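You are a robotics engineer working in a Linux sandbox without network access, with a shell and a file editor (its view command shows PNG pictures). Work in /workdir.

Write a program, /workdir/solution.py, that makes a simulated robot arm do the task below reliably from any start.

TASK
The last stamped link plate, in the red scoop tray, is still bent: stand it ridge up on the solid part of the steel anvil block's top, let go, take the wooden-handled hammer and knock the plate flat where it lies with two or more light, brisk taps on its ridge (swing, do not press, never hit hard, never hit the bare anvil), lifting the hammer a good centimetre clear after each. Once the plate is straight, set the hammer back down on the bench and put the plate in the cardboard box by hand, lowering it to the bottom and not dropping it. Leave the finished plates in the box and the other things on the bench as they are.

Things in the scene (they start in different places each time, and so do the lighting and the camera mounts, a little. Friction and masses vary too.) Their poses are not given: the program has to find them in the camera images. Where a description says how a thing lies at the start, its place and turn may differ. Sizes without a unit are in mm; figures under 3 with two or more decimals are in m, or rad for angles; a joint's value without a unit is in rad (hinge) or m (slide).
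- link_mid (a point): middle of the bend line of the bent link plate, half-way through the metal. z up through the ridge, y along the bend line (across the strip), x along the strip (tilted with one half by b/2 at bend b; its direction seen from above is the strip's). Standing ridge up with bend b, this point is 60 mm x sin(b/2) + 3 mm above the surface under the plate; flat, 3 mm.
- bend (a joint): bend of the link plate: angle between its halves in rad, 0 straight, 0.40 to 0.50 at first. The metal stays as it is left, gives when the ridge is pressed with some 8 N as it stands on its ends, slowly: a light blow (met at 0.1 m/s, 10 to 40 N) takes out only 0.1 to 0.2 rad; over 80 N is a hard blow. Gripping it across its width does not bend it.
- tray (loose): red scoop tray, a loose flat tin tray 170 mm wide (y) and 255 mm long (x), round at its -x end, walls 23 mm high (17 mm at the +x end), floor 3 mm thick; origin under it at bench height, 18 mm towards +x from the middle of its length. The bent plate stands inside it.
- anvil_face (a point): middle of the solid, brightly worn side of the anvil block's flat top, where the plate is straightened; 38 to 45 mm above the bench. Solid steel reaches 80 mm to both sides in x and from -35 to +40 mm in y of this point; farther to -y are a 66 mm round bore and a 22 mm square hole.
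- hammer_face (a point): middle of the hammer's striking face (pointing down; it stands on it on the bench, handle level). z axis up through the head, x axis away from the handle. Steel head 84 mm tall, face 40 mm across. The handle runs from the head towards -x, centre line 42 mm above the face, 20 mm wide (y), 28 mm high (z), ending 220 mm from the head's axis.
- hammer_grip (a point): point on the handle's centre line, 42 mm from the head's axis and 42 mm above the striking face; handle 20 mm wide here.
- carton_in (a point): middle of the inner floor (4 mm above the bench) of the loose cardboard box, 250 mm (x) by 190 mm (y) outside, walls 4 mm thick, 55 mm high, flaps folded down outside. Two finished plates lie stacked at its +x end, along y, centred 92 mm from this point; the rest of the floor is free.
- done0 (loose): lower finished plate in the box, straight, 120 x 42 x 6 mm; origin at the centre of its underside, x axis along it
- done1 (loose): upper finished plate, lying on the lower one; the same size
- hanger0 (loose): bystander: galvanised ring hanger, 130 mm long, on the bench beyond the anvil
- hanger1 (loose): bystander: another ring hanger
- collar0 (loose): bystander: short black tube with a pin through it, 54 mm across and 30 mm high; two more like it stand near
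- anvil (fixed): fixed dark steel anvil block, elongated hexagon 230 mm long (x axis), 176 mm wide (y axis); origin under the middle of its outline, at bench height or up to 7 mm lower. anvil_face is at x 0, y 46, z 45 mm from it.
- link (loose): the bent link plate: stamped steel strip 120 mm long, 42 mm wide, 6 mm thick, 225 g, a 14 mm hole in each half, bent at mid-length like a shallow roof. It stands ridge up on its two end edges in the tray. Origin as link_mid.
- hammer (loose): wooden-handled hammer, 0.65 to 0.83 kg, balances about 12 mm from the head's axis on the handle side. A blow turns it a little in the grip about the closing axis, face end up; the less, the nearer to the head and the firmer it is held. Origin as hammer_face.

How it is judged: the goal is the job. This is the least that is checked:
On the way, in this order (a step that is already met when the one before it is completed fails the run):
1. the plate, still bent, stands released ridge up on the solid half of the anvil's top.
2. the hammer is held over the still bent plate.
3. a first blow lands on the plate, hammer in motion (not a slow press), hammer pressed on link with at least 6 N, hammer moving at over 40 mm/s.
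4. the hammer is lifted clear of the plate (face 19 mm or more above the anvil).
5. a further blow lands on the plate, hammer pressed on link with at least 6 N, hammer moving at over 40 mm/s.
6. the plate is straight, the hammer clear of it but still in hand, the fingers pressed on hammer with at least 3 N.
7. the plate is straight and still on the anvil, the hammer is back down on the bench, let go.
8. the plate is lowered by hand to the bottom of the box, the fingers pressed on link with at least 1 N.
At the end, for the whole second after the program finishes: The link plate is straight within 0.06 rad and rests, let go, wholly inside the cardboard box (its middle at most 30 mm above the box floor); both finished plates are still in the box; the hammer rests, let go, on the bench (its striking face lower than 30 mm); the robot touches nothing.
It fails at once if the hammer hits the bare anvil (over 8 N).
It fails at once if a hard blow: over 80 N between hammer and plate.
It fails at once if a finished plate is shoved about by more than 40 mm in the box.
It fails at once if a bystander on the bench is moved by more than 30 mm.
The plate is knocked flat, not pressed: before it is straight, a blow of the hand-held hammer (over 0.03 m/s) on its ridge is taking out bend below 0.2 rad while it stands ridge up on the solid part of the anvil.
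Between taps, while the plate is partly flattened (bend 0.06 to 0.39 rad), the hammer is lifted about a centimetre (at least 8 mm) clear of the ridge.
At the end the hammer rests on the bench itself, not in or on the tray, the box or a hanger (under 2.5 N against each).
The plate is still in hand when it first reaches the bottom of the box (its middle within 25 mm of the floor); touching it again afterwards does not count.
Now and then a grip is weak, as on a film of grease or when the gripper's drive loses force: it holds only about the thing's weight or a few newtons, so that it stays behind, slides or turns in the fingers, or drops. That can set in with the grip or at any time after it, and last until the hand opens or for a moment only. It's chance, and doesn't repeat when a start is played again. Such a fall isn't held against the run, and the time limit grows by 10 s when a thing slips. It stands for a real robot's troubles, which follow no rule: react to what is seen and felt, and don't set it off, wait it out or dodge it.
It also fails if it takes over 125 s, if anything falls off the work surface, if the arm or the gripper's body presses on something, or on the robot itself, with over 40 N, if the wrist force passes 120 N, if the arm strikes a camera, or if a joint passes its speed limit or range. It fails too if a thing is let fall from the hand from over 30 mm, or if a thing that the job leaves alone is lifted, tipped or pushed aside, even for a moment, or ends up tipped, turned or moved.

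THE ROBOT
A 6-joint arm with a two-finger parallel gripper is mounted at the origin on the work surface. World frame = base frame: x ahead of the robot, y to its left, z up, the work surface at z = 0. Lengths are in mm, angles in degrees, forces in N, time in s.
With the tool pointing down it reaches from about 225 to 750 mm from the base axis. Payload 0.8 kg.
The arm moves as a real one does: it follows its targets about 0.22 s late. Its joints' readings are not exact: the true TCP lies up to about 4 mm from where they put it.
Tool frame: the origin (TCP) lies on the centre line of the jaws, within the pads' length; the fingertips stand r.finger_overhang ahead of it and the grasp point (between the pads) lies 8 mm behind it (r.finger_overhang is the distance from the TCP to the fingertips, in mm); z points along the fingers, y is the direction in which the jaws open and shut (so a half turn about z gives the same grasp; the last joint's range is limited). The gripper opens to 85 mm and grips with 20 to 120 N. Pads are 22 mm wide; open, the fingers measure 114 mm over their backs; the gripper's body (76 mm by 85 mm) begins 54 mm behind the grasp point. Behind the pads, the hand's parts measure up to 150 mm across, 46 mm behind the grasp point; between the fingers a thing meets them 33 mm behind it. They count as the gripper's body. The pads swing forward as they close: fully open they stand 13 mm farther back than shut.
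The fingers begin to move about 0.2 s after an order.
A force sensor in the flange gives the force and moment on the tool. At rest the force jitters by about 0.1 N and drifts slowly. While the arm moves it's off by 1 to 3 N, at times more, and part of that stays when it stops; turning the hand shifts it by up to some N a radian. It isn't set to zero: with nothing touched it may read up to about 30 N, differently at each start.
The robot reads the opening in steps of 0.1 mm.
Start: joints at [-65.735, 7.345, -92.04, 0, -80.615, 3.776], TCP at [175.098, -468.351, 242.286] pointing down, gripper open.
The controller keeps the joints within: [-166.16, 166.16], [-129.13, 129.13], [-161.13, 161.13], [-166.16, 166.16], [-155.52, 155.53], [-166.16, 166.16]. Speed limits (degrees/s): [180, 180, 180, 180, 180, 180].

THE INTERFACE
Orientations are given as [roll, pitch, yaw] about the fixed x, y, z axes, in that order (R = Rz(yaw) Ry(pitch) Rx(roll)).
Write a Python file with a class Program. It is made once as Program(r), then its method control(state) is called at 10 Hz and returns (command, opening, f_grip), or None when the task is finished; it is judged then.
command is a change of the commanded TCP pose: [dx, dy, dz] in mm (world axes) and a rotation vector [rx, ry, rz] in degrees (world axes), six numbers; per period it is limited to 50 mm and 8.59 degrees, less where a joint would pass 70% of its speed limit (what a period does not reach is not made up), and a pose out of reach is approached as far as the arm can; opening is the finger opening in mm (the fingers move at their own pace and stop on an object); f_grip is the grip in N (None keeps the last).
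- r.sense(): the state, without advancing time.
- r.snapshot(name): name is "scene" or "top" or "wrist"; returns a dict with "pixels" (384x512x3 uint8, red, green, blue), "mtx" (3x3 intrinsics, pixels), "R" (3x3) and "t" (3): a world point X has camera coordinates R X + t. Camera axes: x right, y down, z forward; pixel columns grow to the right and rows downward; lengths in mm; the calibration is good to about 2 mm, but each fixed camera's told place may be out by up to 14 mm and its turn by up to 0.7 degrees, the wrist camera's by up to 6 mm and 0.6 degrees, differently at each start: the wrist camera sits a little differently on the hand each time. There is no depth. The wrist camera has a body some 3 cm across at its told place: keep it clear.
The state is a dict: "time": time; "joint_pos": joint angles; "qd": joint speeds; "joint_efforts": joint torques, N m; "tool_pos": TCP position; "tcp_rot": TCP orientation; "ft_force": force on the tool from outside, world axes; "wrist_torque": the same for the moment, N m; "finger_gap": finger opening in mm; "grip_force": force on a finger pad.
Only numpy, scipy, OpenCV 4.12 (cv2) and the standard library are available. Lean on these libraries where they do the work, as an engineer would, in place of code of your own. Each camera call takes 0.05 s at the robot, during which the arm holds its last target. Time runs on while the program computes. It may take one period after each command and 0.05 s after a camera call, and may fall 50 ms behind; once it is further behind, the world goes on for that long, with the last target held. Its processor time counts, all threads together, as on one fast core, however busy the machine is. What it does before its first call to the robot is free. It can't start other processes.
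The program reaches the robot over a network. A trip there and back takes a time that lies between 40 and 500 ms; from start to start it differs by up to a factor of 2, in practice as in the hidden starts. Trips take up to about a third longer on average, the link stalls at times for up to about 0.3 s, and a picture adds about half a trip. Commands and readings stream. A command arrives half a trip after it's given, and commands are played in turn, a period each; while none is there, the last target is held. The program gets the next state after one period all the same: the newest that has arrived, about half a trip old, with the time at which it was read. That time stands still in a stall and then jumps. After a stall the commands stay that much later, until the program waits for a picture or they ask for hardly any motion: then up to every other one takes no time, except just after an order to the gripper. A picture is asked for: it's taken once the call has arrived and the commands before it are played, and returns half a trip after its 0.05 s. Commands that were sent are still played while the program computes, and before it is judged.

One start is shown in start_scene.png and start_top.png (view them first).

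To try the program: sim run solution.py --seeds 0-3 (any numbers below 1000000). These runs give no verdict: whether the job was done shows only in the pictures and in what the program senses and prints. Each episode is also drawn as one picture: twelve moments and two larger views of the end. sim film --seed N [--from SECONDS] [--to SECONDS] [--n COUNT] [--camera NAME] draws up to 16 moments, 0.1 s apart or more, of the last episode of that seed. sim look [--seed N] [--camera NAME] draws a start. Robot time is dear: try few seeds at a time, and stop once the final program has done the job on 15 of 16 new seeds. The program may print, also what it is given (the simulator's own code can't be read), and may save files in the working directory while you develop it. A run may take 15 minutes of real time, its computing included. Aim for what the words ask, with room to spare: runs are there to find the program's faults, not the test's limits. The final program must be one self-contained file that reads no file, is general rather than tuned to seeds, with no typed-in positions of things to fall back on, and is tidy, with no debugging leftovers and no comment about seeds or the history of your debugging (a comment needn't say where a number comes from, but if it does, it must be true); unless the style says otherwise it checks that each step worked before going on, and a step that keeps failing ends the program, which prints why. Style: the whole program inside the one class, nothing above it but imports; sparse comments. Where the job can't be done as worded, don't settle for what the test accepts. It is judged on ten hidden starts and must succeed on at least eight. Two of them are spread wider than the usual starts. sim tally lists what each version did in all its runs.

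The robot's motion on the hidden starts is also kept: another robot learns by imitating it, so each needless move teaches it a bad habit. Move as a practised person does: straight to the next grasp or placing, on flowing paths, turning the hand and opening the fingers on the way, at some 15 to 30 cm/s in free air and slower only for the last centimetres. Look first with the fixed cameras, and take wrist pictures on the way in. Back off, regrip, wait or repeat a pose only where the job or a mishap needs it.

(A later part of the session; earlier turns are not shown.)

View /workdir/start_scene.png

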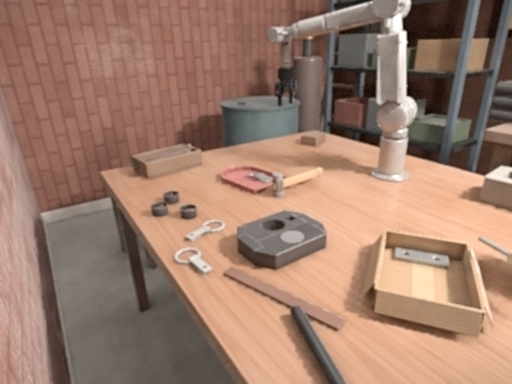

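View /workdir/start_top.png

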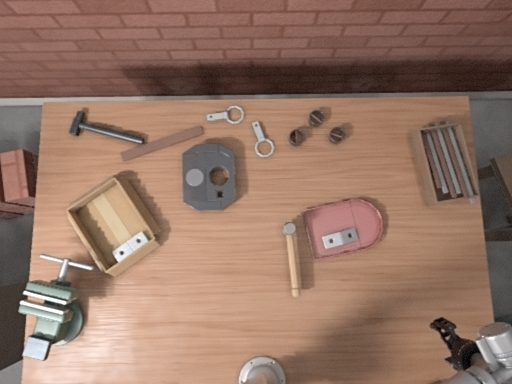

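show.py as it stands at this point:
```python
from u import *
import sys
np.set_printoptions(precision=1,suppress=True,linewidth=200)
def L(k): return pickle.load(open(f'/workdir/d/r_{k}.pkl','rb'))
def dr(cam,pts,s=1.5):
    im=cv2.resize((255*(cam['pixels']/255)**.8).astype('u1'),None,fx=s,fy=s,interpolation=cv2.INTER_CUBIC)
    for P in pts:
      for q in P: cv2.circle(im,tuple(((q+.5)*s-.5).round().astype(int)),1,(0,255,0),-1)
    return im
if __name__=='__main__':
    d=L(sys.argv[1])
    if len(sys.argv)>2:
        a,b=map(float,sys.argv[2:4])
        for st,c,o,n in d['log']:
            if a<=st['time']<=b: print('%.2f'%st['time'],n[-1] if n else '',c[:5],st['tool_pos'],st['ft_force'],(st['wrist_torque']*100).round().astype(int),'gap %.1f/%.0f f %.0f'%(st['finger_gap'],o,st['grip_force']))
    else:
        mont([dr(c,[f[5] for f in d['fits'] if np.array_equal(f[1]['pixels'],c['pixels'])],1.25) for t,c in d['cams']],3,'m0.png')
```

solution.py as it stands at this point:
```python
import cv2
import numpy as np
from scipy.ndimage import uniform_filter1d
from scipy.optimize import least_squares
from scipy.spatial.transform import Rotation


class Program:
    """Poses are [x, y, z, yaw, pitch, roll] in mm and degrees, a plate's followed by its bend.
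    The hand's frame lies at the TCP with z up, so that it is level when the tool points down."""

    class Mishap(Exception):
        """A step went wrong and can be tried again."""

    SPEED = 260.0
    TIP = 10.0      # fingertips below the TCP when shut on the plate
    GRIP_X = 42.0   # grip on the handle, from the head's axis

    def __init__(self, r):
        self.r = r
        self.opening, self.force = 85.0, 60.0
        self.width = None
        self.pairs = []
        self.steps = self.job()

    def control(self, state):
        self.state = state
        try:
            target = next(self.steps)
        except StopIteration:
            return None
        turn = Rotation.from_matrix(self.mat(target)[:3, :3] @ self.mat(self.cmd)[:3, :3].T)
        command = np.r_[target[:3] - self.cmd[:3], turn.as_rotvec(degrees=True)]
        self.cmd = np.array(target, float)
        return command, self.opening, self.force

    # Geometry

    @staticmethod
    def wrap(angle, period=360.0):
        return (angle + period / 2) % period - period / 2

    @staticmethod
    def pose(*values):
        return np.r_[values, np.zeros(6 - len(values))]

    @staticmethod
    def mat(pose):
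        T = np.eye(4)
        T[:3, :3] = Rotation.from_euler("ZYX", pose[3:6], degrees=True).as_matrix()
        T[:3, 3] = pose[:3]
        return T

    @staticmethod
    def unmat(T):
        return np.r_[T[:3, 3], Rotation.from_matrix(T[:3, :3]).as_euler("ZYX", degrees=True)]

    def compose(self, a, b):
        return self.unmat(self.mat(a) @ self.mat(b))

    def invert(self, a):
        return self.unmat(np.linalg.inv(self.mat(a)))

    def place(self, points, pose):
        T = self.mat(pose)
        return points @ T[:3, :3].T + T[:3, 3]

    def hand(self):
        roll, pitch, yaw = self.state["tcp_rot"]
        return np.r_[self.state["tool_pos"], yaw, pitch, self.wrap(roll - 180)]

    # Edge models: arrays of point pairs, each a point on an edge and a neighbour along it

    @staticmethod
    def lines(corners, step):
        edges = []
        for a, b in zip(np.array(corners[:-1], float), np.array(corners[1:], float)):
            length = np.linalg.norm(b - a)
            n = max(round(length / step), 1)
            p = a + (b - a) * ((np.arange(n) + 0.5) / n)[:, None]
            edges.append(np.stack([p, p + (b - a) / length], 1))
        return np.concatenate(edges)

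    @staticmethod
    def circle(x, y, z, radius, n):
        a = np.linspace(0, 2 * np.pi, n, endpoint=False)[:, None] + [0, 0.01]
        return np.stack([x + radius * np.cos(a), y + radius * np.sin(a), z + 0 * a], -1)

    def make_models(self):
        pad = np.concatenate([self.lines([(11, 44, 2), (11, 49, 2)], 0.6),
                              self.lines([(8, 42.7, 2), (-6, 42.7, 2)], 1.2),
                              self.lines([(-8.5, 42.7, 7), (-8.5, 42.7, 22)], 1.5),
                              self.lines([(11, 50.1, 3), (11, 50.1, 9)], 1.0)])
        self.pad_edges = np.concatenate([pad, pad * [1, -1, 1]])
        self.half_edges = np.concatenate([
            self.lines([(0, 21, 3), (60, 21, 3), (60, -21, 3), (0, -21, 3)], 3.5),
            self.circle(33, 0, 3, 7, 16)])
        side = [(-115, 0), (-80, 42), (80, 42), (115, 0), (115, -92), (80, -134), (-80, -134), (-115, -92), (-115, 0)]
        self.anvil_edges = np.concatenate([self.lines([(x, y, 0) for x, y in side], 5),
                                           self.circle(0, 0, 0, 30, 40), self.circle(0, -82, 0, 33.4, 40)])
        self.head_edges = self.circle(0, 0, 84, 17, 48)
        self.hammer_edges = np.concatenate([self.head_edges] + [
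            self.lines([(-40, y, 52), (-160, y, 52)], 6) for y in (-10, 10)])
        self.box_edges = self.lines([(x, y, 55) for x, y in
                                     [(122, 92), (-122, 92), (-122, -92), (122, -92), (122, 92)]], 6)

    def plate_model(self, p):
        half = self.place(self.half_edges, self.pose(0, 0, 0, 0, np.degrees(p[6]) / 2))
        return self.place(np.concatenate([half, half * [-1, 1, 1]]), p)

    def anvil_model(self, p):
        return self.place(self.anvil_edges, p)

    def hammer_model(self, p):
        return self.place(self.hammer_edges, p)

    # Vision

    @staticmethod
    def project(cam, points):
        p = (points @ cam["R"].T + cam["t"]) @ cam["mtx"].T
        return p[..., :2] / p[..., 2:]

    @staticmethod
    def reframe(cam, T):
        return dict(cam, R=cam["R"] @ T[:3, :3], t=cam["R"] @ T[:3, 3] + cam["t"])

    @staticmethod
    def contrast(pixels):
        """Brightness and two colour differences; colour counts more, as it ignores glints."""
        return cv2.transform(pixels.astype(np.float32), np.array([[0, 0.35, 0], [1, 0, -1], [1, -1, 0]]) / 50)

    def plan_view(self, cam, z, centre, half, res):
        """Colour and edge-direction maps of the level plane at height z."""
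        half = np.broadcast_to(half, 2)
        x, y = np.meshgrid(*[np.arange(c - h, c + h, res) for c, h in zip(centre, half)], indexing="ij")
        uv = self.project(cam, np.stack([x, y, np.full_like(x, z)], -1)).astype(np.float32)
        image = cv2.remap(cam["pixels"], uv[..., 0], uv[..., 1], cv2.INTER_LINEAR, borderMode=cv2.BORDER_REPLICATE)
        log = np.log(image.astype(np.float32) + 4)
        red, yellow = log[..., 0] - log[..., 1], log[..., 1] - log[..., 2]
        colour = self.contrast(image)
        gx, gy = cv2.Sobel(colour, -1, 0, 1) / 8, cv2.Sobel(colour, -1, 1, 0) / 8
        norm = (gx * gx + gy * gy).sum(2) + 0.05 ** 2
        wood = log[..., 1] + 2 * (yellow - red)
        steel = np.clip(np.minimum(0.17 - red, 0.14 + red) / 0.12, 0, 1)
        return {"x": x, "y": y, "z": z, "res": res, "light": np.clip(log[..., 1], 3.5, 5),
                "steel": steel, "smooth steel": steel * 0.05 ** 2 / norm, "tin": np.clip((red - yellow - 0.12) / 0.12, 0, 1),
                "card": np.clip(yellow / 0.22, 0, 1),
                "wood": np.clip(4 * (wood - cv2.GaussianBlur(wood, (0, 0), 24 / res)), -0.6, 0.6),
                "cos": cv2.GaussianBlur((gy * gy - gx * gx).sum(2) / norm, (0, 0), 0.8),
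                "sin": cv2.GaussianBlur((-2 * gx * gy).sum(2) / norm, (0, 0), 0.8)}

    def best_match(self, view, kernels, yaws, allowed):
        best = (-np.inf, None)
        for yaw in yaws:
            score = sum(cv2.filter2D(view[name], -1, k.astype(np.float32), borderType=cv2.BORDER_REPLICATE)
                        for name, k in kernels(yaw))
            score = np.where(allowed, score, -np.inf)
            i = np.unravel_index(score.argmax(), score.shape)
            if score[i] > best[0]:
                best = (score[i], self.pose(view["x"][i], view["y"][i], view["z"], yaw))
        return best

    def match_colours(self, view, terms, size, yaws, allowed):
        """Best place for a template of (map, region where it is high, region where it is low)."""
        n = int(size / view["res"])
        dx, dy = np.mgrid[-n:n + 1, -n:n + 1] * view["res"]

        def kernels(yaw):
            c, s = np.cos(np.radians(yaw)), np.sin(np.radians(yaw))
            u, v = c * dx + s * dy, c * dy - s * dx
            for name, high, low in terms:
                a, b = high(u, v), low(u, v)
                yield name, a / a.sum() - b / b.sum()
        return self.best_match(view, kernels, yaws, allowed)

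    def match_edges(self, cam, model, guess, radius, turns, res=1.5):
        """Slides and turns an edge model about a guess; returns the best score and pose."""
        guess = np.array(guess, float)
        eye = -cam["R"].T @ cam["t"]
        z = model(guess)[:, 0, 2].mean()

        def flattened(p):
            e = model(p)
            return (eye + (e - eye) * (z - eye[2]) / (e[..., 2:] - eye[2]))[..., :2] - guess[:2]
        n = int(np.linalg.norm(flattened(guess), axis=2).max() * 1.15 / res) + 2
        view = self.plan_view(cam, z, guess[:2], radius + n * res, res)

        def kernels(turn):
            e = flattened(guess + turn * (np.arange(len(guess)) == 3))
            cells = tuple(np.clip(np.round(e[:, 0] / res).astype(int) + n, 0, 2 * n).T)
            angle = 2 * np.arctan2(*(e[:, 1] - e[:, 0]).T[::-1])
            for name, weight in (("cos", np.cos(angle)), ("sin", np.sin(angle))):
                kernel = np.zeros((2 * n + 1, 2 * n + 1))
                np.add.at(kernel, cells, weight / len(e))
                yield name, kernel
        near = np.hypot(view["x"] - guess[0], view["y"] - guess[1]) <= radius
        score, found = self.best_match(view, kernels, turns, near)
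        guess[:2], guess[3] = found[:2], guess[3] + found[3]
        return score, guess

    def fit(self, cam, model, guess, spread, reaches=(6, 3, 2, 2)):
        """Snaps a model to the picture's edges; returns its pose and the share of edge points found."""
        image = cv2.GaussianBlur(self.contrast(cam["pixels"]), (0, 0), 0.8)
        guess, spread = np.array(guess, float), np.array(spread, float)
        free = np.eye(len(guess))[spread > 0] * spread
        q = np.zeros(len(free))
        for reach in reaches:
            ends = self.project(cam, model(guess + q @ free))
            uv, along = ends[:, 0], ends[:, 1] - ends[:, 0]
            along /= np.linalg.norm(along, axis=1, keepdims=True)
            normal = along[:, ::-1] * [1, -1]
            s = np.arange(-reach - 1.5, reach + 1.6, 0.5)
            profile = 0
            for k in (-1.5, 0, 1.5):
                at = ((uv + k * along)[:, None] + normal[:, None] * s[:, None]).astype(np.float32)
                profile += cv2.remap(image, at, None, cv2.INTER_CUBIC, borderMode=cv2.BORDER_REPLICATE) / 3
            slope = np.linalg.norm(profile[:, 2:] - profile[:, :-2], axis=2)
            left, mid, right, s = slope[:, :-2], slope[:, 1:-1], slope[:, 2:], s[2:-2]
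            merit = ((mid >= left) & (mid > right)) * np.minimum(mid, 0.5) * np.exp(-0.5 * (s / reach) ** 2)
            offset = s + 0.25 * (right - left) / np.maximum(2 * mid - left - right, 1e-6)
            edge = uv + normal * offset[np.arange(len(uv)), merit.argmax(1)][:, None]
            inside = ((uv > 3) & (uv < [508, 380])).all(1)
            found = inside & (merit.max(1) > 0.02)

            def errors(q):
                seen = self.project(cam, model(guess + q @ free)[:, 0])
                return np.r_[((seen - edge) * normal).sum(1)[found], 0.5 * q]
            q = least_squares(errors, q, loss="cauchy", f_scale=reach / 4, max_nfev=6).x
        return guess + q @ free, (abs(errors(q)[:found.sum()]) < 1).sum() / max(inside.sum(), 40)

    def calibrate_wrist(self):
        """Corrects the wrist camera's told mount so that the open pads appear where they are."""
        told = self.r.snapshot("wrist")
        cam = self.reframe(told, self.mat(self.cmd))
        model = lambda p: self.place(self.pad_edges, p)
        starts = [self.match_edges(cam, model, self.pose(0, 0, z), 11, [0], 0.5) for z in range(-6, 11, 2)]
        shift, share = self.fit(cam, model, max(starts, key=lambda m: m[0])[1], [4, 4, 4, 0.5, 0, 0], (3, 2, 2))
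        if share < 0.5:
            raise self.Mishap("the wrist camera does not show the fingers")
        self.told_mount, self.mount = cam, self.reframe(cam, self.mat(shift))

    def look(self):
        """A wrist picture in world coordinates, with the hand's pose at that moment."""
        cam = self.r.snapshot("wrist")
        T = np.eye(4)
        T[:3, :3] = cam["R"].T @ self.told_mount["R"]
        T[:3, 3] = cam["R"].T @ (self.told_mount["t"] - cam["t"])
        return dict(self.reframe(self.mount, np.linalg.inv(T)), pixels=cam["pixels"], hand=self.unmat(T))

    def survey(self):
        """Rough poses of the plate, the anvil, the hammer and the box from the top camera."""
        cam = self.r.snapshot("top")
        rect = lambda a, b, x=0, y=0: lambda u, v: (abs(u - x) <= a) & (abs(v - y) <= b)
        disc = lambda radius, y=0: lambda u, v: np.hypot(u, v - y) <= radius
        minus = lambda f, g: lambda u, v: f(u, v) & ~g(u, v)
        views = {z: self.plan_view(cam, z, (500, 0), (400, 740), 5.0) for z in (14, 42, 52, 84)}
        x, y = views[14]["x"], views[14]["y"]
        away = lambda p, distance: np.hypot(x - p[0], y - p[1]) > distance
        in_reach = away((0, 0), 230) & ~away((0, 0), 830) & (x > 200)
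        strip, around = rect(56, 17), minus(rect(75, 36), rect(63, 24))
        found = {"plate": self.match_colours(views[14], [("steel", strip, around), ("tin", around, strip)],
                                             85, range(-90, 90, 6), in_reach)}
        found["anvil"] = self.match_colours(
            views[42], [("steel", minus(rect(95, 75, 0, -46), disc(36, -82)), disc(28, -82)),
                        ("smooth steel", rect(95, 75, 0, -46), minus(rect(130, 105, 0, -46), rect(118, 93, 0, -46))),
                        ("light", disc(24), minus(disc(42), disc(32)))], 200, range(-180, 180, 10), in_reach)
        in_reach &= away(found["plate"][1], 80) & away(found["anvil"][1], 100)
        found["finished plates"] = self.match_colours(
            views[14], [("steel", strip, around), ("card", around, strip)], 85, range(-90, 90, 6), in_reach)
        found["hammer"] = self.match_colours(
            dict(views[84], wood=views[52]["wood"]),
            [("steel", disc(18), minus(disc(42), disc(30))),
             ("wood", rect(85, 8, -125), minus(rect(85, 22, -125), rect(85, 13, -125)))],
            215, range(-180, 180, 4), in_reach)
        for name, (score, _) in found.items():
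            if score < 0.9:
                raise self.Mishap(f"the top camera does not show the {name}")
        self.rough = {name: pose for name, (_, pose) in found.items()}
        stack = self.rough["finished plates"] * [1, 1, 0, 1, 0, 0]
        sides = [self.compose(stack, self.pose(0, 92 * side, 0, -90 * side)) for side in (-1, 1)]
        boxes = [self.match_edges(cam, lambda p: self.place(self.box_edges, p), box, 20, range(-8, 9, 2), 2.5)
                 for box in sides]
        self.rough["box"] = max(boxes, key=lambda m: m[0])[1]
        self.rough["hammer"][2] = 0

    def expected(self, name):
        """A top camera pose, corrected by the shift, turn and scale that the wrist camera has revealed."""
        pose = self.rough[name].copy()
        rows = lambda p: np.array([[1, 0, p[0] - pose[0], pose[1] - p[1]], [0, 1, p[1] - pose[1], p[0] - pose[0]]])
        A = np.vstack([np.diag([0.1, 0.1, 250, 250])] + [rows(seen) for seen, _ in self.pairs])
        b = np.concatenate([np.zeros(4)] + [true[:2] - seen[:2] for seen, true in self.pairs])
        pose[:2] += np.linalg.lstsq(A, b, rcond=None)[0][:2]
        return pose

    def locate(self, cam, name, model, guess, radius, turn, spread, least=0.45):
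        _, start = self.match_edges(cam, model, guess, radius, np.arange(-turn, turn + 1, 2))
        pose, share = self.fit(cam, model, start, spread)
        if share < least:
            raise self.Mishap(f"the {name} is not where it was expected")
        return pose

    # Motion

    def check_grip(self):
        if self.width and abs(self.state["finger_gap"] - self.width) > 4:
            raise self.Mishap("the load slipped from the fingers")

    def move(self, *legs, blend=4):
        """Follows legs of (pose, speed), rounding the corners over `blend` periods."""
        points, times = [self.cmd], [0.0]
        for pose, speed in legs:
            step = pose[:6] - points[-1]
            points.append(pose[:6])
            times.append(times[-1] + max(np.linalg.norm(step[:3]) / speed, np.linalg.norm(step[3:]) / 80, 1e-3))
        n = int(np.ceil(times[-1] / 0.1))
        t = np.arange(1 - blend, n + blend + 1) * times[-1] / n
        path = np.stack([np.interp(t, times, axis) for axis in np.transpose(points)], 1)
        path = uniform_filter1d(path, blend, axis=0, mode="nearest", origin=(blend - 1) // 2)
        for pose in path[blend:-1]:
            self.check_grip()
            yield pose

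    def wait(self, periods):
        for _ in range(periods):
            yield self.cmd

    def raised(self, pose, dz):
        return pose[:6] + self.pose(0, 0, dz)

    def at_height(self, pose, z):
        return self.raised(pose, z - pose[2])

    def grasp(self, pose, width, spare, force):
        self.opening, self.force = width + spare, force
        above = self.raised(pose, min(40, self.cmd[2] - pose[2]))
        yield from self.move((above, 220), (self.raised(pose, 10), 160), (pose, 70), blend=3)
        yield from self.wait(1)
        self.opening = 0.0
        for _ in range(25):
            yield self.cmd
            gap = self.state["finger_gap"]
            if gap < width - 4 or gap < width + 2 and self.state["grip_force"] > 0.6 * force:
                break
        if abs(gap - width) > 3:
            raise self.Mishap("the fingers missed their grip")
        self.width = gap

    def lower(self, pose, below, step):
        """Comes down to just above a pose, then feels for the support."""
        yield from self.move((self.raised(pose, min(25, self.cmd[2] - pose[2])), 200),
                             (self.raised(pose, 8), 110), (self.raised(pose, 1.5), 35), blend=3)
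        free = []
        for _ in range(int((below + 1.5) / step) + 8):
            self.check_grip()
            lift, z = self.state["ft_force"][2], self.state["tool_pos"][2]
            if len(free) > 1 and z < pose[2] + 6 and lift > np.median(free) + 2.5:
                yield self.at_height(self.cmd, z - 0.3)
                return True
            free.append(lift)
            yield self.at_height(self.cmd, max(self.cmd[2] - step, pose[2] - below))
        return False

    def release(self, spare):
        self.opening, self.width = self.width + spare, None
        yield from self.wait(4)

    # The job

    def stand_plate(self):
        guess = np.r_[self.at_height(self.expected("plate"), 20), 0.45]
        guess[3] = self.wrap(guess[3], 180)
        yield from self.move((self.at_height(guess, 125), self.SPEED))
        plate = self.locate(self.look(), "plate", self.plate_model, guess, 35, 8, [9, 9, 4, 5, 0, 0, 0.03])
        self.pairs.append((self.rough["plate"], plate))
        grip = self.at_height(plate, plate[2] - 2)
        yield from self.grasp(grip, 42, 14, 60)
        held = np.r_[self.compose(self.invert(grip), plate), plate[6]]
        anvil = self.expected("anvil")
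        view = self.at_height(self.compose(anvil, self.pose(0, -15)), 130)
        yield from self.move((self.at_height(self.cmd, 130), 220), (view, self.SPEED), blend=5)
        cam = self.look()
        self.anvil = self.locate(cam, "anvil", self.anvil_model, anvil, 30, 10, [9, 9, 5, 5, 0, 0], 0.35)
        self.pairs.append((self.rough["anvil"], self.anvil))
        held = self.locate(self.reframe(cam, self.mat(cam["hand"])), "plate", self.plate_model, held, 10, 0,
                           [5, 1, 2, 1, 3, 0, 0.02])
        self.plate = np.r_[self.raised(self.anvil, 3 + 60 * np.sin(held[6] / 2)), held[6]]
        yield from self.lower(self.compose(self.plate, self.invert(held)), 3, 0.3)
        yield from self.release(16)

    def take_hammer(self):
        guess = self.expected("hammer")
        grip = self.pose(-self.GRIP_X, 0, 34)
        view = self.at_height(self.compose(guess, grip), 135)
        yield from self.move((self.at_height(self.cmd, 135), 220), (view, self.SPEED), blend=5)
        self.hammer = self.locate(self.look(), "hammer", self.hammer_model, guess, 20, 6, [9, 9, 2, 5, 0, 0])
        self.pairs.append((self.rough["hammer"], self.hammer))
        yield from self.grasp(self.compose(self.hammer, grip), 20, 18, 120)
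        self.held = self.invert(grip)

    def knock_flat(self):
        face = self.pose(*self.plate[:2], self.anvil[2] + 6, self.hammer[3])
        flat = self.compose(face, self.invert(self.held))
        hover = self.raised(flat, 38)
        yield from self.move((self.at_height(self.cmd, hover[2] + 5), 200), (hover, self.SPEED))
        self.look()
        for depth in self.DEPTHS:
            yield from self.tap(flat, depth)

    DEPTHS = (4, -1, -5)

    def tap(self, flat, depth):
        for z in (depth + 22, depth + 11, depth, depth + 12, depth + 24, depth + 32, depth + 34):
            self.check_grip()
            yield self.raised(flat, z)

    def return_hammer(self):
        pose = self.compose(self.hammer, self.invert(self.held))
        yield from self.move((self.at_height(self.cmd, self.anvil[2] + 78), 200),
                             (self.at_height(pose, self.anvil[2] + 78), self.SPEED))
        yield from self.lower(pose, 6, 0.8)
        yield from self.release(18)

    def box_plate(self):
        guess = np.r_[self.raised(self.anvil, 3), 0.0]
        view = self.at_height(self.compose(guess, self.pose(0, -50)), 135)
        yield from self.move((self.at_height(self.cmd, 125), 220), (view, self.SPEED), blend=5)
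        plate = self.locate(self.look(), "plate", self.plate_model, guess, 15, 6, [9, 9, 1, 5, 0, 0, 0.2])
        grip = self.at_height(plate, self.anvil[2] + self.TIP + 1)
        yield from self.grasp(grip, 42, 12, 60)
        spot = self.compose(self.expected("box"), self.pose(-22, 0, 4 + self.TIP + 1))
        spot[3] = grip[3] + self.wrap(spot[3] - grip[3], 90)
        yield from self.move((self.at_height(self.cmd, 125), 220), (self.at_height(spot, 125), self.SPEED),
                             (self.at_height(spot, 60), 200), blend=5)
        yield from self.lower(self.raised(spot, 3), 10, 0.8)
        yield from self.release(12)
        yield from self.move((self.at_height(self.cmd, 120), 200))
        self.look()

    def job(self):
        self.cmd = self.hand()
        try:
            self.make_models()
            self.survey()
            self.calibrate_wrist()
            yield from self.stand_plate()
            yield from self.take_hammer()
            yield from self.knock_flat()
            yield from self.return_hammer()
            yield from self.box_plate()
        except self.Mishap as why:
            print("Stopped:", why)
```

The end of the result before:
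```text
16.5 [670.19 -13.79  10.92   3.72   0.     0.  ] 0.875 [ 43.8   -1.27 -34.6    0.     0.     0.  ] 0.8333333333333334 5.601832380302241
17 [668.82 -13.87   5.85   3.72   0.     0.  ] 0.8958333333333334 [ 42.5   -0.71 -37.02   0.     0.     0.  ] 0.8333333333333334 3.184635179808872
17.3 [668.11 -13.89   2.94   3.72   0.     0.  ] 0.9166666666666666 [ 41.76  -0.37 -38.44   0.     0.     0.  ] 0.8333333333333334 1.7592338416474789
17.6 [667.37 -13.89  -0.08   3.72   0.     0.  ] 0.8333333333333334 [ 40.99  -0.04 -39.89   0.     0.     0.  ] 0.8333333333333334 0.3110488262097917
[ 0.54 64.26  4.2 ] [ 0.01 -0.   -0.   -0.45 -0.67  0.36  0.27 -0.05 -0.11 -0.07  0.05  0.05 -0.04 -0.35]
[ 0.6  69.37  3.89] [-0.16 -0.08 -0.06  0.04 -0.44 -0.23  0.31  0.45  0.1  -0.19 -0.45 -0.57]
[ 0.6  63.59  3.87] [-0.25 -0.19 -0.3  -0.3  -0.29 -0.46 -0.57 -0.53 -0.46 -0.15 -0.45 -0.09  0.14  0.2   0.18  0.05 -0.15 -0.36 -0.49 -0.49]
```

```bash
cd /workdir; python3 - <<'E'
s=open('solution.py').read()
def rep(a,b):
    global s
    assert s.count(a)==1,a
    s=s.replace(a,b)
rep("self.circle(33, 0, 3, 7, 16)])","self.circle(33.3, 0, 3, 7.6, 12)])\n        self.ridge_edges = self.lines([(0, -18, 3), (0, 18, 3)], 3)")
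rep("np.concatenate([half, half * [-1, 1, 1]]), p)","np.concatenate([half, half * [-1, 1, 1], self.ridge_edges]), p)")
rep("84, 17, 48","84, 17.4, 48")
rep("        self.pairs.append((self.rough[\"plate\"], plate))\n        grip = self.at_height(plate, plate[2] - 2)\n        yield from self.grasp(grip, 42, 14, 60)","        self.pairs.append((self.rough[\"plate\"], plate))\n        grip = self.at_height(plate, plate[2] - 5)\n        yield from self.grasp(grip, 42, 14, 50)")
rep("3 + 60 * np.sin(held[6] / 2)), held[6]]","3.8 + 60 * np.sin(held[6] / 2)), held[6]]")
rep("3, 0.3)","3, 0.25)")
rep("self.lower(pose, 6, 0.8)","self.lower(pose, 3, 0.4)")
a=s.index("    def knock_flat");b=s.index("    def return_hammer")
s=s[:a]+'''    def knock_flat(self):
        face = self.pose(*self.plate[:2], self.anvil[2] + 6, self.hammer[3])
        hover = self.raised(self.compose(face, self.invert(self.held)), 36)
        yield from self.move((self.at_height(self.cmd, hover[2]), 200), (hover, self.SPEED))
        cam = self.look()
        head = lambda p: self.place(self.head_edges, p)
        held = self.locate(self.reframe(cam, self.mat(cam["hand"])), "hammer", head, self.held, 8, 0, [5, 3, 5, 0, 0, 0])
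        far_half = lambda p: self.plate_model(p)[:len(self.half_edges)]
        self.plate = self.locate(cam, "plate", far_half, self.plate, 10, 4, [4, 4, 0, 3, 0, 0, 0], 0.3)
        face[:2] = self.plate[:2]
        flat = self.compose(face, self.invert(held))
        for depth in (3.5, -1, -8):
            yield from self.tap(flat, depth)
        yield from self.wait(3)

    def tap(self, flat, depth):
        for z in (24, 12, 0, 0, 14, 26, 31, 31):
            self.check_grip()
            yield self.raised(flat, depth + z)

'''+s[b:]
rep("self.compose(guess, self.pose(0, -50)), 135)\n","self.compose(guess, self.pose(-25, -62)), 130)\n")
open('solution.py','w').write(s)
E
cat >> dev.py <<'E'
    def tap(s,flat,depth):
        s.flat0=flat[2]; print(' %.1f tap'%s.state['time'],depth,'flat %.1f'%flat[2])
        return (yield from super().tap(flat,depth))
E
cat > taps.py <<'E'
from show import *
for k in sys.argv[1:]:
    lg=L(k)['log']; I=[i for i,l in enumerate(lg) if 'tap' in l[3]]
    if not I: continue
    f0=lg[I[0]+2][0]['ft_force'][2]; z0=min(lg[i][1][2] for i in I)+8
    print(k,' '.join('%.1f/%.0f'%(l[0]['tool_pos'][2]-z0,l[0]['ft_force'][2]-f0) for l in lg[I[0]+4:I[-1]+8]))
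E
sim run dev.py --seeds 1-4; python3 taps.py 9405 27724 20770 12718
```

```text
seed 1: ran (32.0 s, 1.37 s of it while the program computed)
  peaks (forces smoothed over 0.04 s; joint_speed as a share of its limit): {'wrist_N': 9.69, 'joint_speed': 0.32}
  printed:
    key 9405
     0.0 fit <lambda> [-4.73  3.45  3.38  0.21  0.    0.  ] q 0.92
     3.9 fit plate_model [ 495.66 -381.45   26.74   42.9     0.      0.      0.56] q 0.96
     9.4 fit anvil_model [637.07 200.41  46.77  10.6    0.     0.  ] q 0.61
     9.4 fit plate_model [ 0.44 -0.1   0.74 -0.08 -0.65  0.    0.51] q 0.67
     12.6 lower True dz -0.1
     14.5 fit hammer_model [667.56 -13.96   1.02   3.63   0.     0.  ] q 0.92
     18.6 fit <lambda> [ 42.53  -0.24 -34.85   0.     0.     0.  ] q 0.85
     18.6 fit <lambda> [637.17 200.21  65.85  10.43   0.     0.     0.51] q 0.76
     18.6 tap 3.5 flat 87.6
     19.9 tap -1 flat 87.6
     20.8 tap -8 flat 87.6
     25.1 lower True dz 1.1
     26.8 fit plate_model [640.41 199.95  53.85  10.58   0.     0.     0.06] q 0.89
    Stopped: the load slipped from the fingers
seed 2: ran (41.24 s, 1.41 s of it while the program computed)
  peaks (forces smoothed over 0.04 s; joint_speed as a share of its limit): {'wrist_N': 16.27, 'joint_speed': 0.26}
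  printed:
    key 27724
     0.0 fit <lambda> [-6.9  -1.44  1.44 -0.47  0.    0.  ] q 0.92
     6.4 fit plate_model [494.31 477.56  22.24 -13.17   0.     0.     0.45] q 0.80
     10.5 fit anvil_model [476.3  220.42  46.61  -4.15   0.     0.  ] q 0.64
     10.5 fit plate_model [-0.35 -0.2   2.94  0.2  -0.98  0.    0.43] q 0.63
     14.2 lower True dz -2.1
     16.7 fit hammer_model [646.12 -84.57   1.29 -13.54   0.     0.  ] q 0.97
     21.0 fit <lambda> [ 42.25   0.34 -34.83   0.     0.     0.  ] q 0.75
     21.0 fit <lambda> [475.83 220.23  63.32  -4.17   0.     0.     0.43] q 0.60
     21.0 tap 3.5 flat 87.4
     22.3 tap -1 flat 87.4
     23.2 tap -8 flat 87.4
     28.0 lower True dz 1.1
     30.3 fit plate_model [478.93 219.19  53.14  -3.95   0.     0.     0.09] q 0.86
     37.9 lower True dz 1.8
seed 3: ran (33.51 s, 1.37 s of it while the program computed)
  peaks (forces smoothed over 0.04 s; joint_speed as a share of its limit): {'wrist_N': 18.65, 'joint_speed': 0.39}
  printed:
    key 20770
     0.0 fit <lambda> [-1.88 -0.74  4.89  0.16  0.    0.  ] q 0.92
     3.7 fit plate_model [ 532.48 -325.12   25.95  -77.18    0.      0.      0.52] q 0.99
     8.4 fit anvil_model [680.16 132.16  42.43   8.88   0.     0.  ] q 0.67
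     8.4 fit plate_model [-1.16 -0.11 -1.94 -0.16 -0.62  0.    0.37] q 0.76
     11.1 lower True dz 0.3
     13.1 fit hammer_model [704.34 -64.3    1.83  -0.22   0.     0.  ] q 0.90
     16.7 fit <lambda> [ 42.49  -0.33 -35.99   0.     0.     0.  ] q 0.77
     16.7 fit <lambda> [680.03 132.89  57.38   7.91   0.     0.     0.37] q 0.65
     16.7 tap 3.5 flat 84.4
     17.9 tap -1 flat 84.4
     18.7 tap -8 flat 84.4
     22.7 lower True dz 1.3
     24.5 fit plate_model [684.41 131.36  51.09   8.77   0.     0.     0.1 ] q 0.89
     30.4 lower True dz 0.3
seed 4: ran (36.74 s, 1.42 s of it while the program computed)
  peaks (forces smoothed over 0.04 s; joint_speed as a share of its limit): {'wrist_N': 10.72, 'joint_speed': 0.23}
  printed:
    key 12718
     0.0 fit <lambda> [-1.58 -0.65 -2.48  0.35  0.    0.  ] q 0.92
     5.9 fit plate_model [572.87 355.83  24.82  62.73   0.     0.     0.49] q 0.85
     9.9 fit anvil_model [599.27 131.41  41.55  -0.04   0.     0.  ] q 0.54
     9.9 fit plate_model [-0.21  0.04 -2.17 -0.2  -0.27  0.    0.34] q 0.72
     13.1 lower True dz -1.0
     15.1 fit hammer_model [583.95 -92.71  -0.57 -19.7    0.     0.  ] q 0.77
     18.9 fit <lambda> [ 43.03  -0.08 -33.74   0.     0.     0.  ] q 0.77
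     18.9 fit <lambda> [599.1  131.15  55.63  -0.65   0.     0.     0.34] q 0.74
     18.9 tap 3.5 flat 81.3
     20.1 tap -1 flat 81.3
     20.9 tap -8 flat 81.3
     25.0 lower True dz 1.1
     26.9 fit plate_model [602.54 129.55  49.95  -0.02   0.     0.     0.09] q 0.90
     33.5 lower True dz 1.4
seed 1 drawn, picture: /workdir/pics/film_28_1.png
seed 2 drawn, picture: /workdir/pics/film_28_2.png
seed 3 drawn, picture: /workdir/pics/film_28_3.png
seed 4 drawn, picture: /workdir/pics/film_28_4.png
4 run
9405 35.2/-0 34.9/1 31.5/1 27.9/1 19.7/1 11.1/9 11.3/1 15.5/-1 23.7/1 30.0/1 30.9/2 25.2/2 11.0/8 7.5/10 7.3/3 10.9/-1 16.5/-1 25.8/1 24.6/1 19.8/2 5.6/19 1.4/13 0.8/5 4.0/-1 7.8/-1 19.2/1 21.3/0
27724 35.1/0 34.4/1 27.6/1 18.4/0 11.5/-0 9.6/-1 15.5/-1 26.0/0 31.0/1 30.5/1 24.9/0 15.7/-0 6.7/13 6.2/2 11.1/-1 17.0/0 25.0/1 25.5/1 17.8/2 7.6/0 0.9/13 -0.2/5 3.5/-1 9.7/-0 18.9/0 20.9/-0 21.9/-0
20770 32.7/0 26.0/1 14.9/-0 10.6/9 10.7/10 14.7/-1 22.0/-0 30.1/1 30.5/2 24.9/1 14.5/0 7.7/11 7.0/7 9.8/-1 17.3/-0 24.0/1 25.6/1 19.1/1 11.3/0 3.2/14 0.9/7 1.4/-1 6.3/-1 14.8/1 20.6/1 21.6/-0 22.0/-0
12718 35.9/1 32.1/1 24.0/1 12.8/-1 9.5/6 10.5/-1 20.5/0 25.1/0 31.3/1 28.9/1 20.1/1 10.1/-1 6.5/9 6.7/1 12.8/-1 22.2/1 26.3/1 23.7/1 13.5/1 3.7/17 0.3/9 0.9/-1 6.2/-1 15.3/1 19.9/0 21.5/-0 22.0/-0
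```

```bash
cd /workdir; python3 show.py 9405 28 32 | cut -c1-130; python3 -c "
from show import *
ims=[]
for k in (9405,27724,20770,12718):
    d=L(k)
    for j in (1,3,4):
        c=d['cams'][j][1]; ims.append(dr(c,[f[5] for f in d['fits'] if np.array_equal(f[1]['pixels'],c['pixels'])],1.25))
mont(ims,3,'m0.png')"; sim film --seed 1 --from 28.5 --to 32 --n 12 --camera wrist
```

View /workdir/m0.png

View /workdir/pics/film_28_1.png

```text
28.08 move [640.4 200.   76.9  10.6   0. ] [624.  135.4 129.7] [ 2.5 -1.6 -2.4] [-2  3 -2] gap 36.7/54 f 0
28.19 move [640.4 200.   65.9  10.6   0. ] [625.  139.7 127.7] [ 1.9 -1.6 -2.3] [-3  5 -2] gap 42.6/54 f 0
28.24 move [640.4 200.   60.   10.6   0. ] [626.2 143.7 125.8] [ 2.2 -1.9 -1.8] [-4  3 -2] gap 49.8/54 f 0
28.35 move [640.4 200.   57.8  10.6   0. ] [629.8 156.7 119.3] [ 2.7 -2.  -2.3] [-2  2 -2] gap 54.0/54 f 0
28.50 wait [640.4 200.   57.8  10.6   0. ] [635.1 178.2 105.8] [ 3.2 -1.  -1.9] [ 2  2 -2] gap 54.0/54 f 0
28.58 grasp [640.4 200.   57.8  10.6   0. ] [637.3 187.7  96.7] [ 2.5 -1.4 -2.1] [ 3  2 -2] gap 54.0/0 f 0
28.68 grasp [640.4 200.   57.8  10.6   0. ] [638.6 194.5  86. ] [ 2.  -0.5 -2.8] [ 1  2 -2] gap 54.0/0 f 0
28.77 grasp [640.4 200.   57.8  10.6   0. ] [639.5 197.5  78.4] [ 2.3 -1.3 -1.9] [ 1  3 -2] gap 54.0/0 f 0
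28.89 grasp [640.4 200.   57.8  10.6   0. ] [640.9 199.1  70. ] [ 2.4 -1.1 -2. ] [ 0  2 -1] gap 54.0/0 f 0
29.00 grasp [640.4 200.   57.8  10.6   0. ] [640.6 199.3  63.5] [ 2.6 -0.7 -1.9] [ 0  3 -1] gap 54.0/0 f 0
29.04 grasp [640.4 200.   57.8  10.6   0. ] [640.5 199.4  61.9] [ 2.5 -0.9 -2.7] [ 0  2 -1] gap 54.0/0 f 0
29.20 grasp [640.4 200.   57.8  10.6   0. ] [640.6 199.6  59.2] [ 2.3 -1.  -2.4] [ 0  2 -1] gap 54.0/0 f 0
29.25 grasp [640.4 200.   57.8  10.6   0. ] [640.6 199.7  58.9] [ 2.1 -0.9 -2.6] [ 0  2 -1] gap 48.1/0 f 0
29.40 move [640.4 200.   62.1  10.6   0. ] [640.9 199.9  59. ] [ 0.9 -1.5  3.8] [-7 18 -4] gap 39.9/0 f 61
29.48 move [640.4 200.   70.9  10.6   0. ] [640.9 199.9  59. ] [ 0.8 -1.5  3.9] [-7 18 -4] gap 39.9/0 f 61
29.58 move [640.4 200.   84.   10.6   0. ] [640.8 199.8  58.8] [ 2.  -1.5 -1.4] [ 2 -3 -2] gap 40.7/0 f 35
29.70 move [638.5 204.3  97.5  11.3   0. ] [640.9 199.9  58.7] [ 1.6 -1.4  0.3] [-1  7 -4] gap 41.0/0 f 30
29.77 move [634.6 213.5 110.9  12.7   0. ] [640.9 199.9  58.6] [ 1.3 -1.4  0.5] [-1  6 -4] gap 41.0/0 f 30
29.84 move [628.6 227.4 120.   14.9   0. ] [640.9 199.9  58.5] [ 1.9 -1.5  0.4] [ 1  1 -4] gap 41.0/0 f 30
29.94 move [620.6 246.  124.7  17.8   0. ] [640.9 199.9  58.4] [ 2.2 -1.3  0.2] [ 2 -3 -4] gap 41.0/0 f 30
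30.07 move [610.5 269.4 125.   21.5   0. ] [638.9 199.3  59.5] [ 1.8 -1.1 -5.3] [-1  5 -2] gap 41.0/0 f 28
30.19 move [600.3 293.1 125.   25.2   0. ] [638.8 199.5  69.3] [ 1.6 -1.  -3.9] [-1  3 -1] gap 37.2/0 f 0
30.27 job [600.3 293.1 125.   25.2   0. ] [639.6 200.9  80.3] [ 2.3 -1.5 -3.1] [-2  2 -2] gap 24.0/0 f 0
picture: /workdir/pics/part_0_1.png
```

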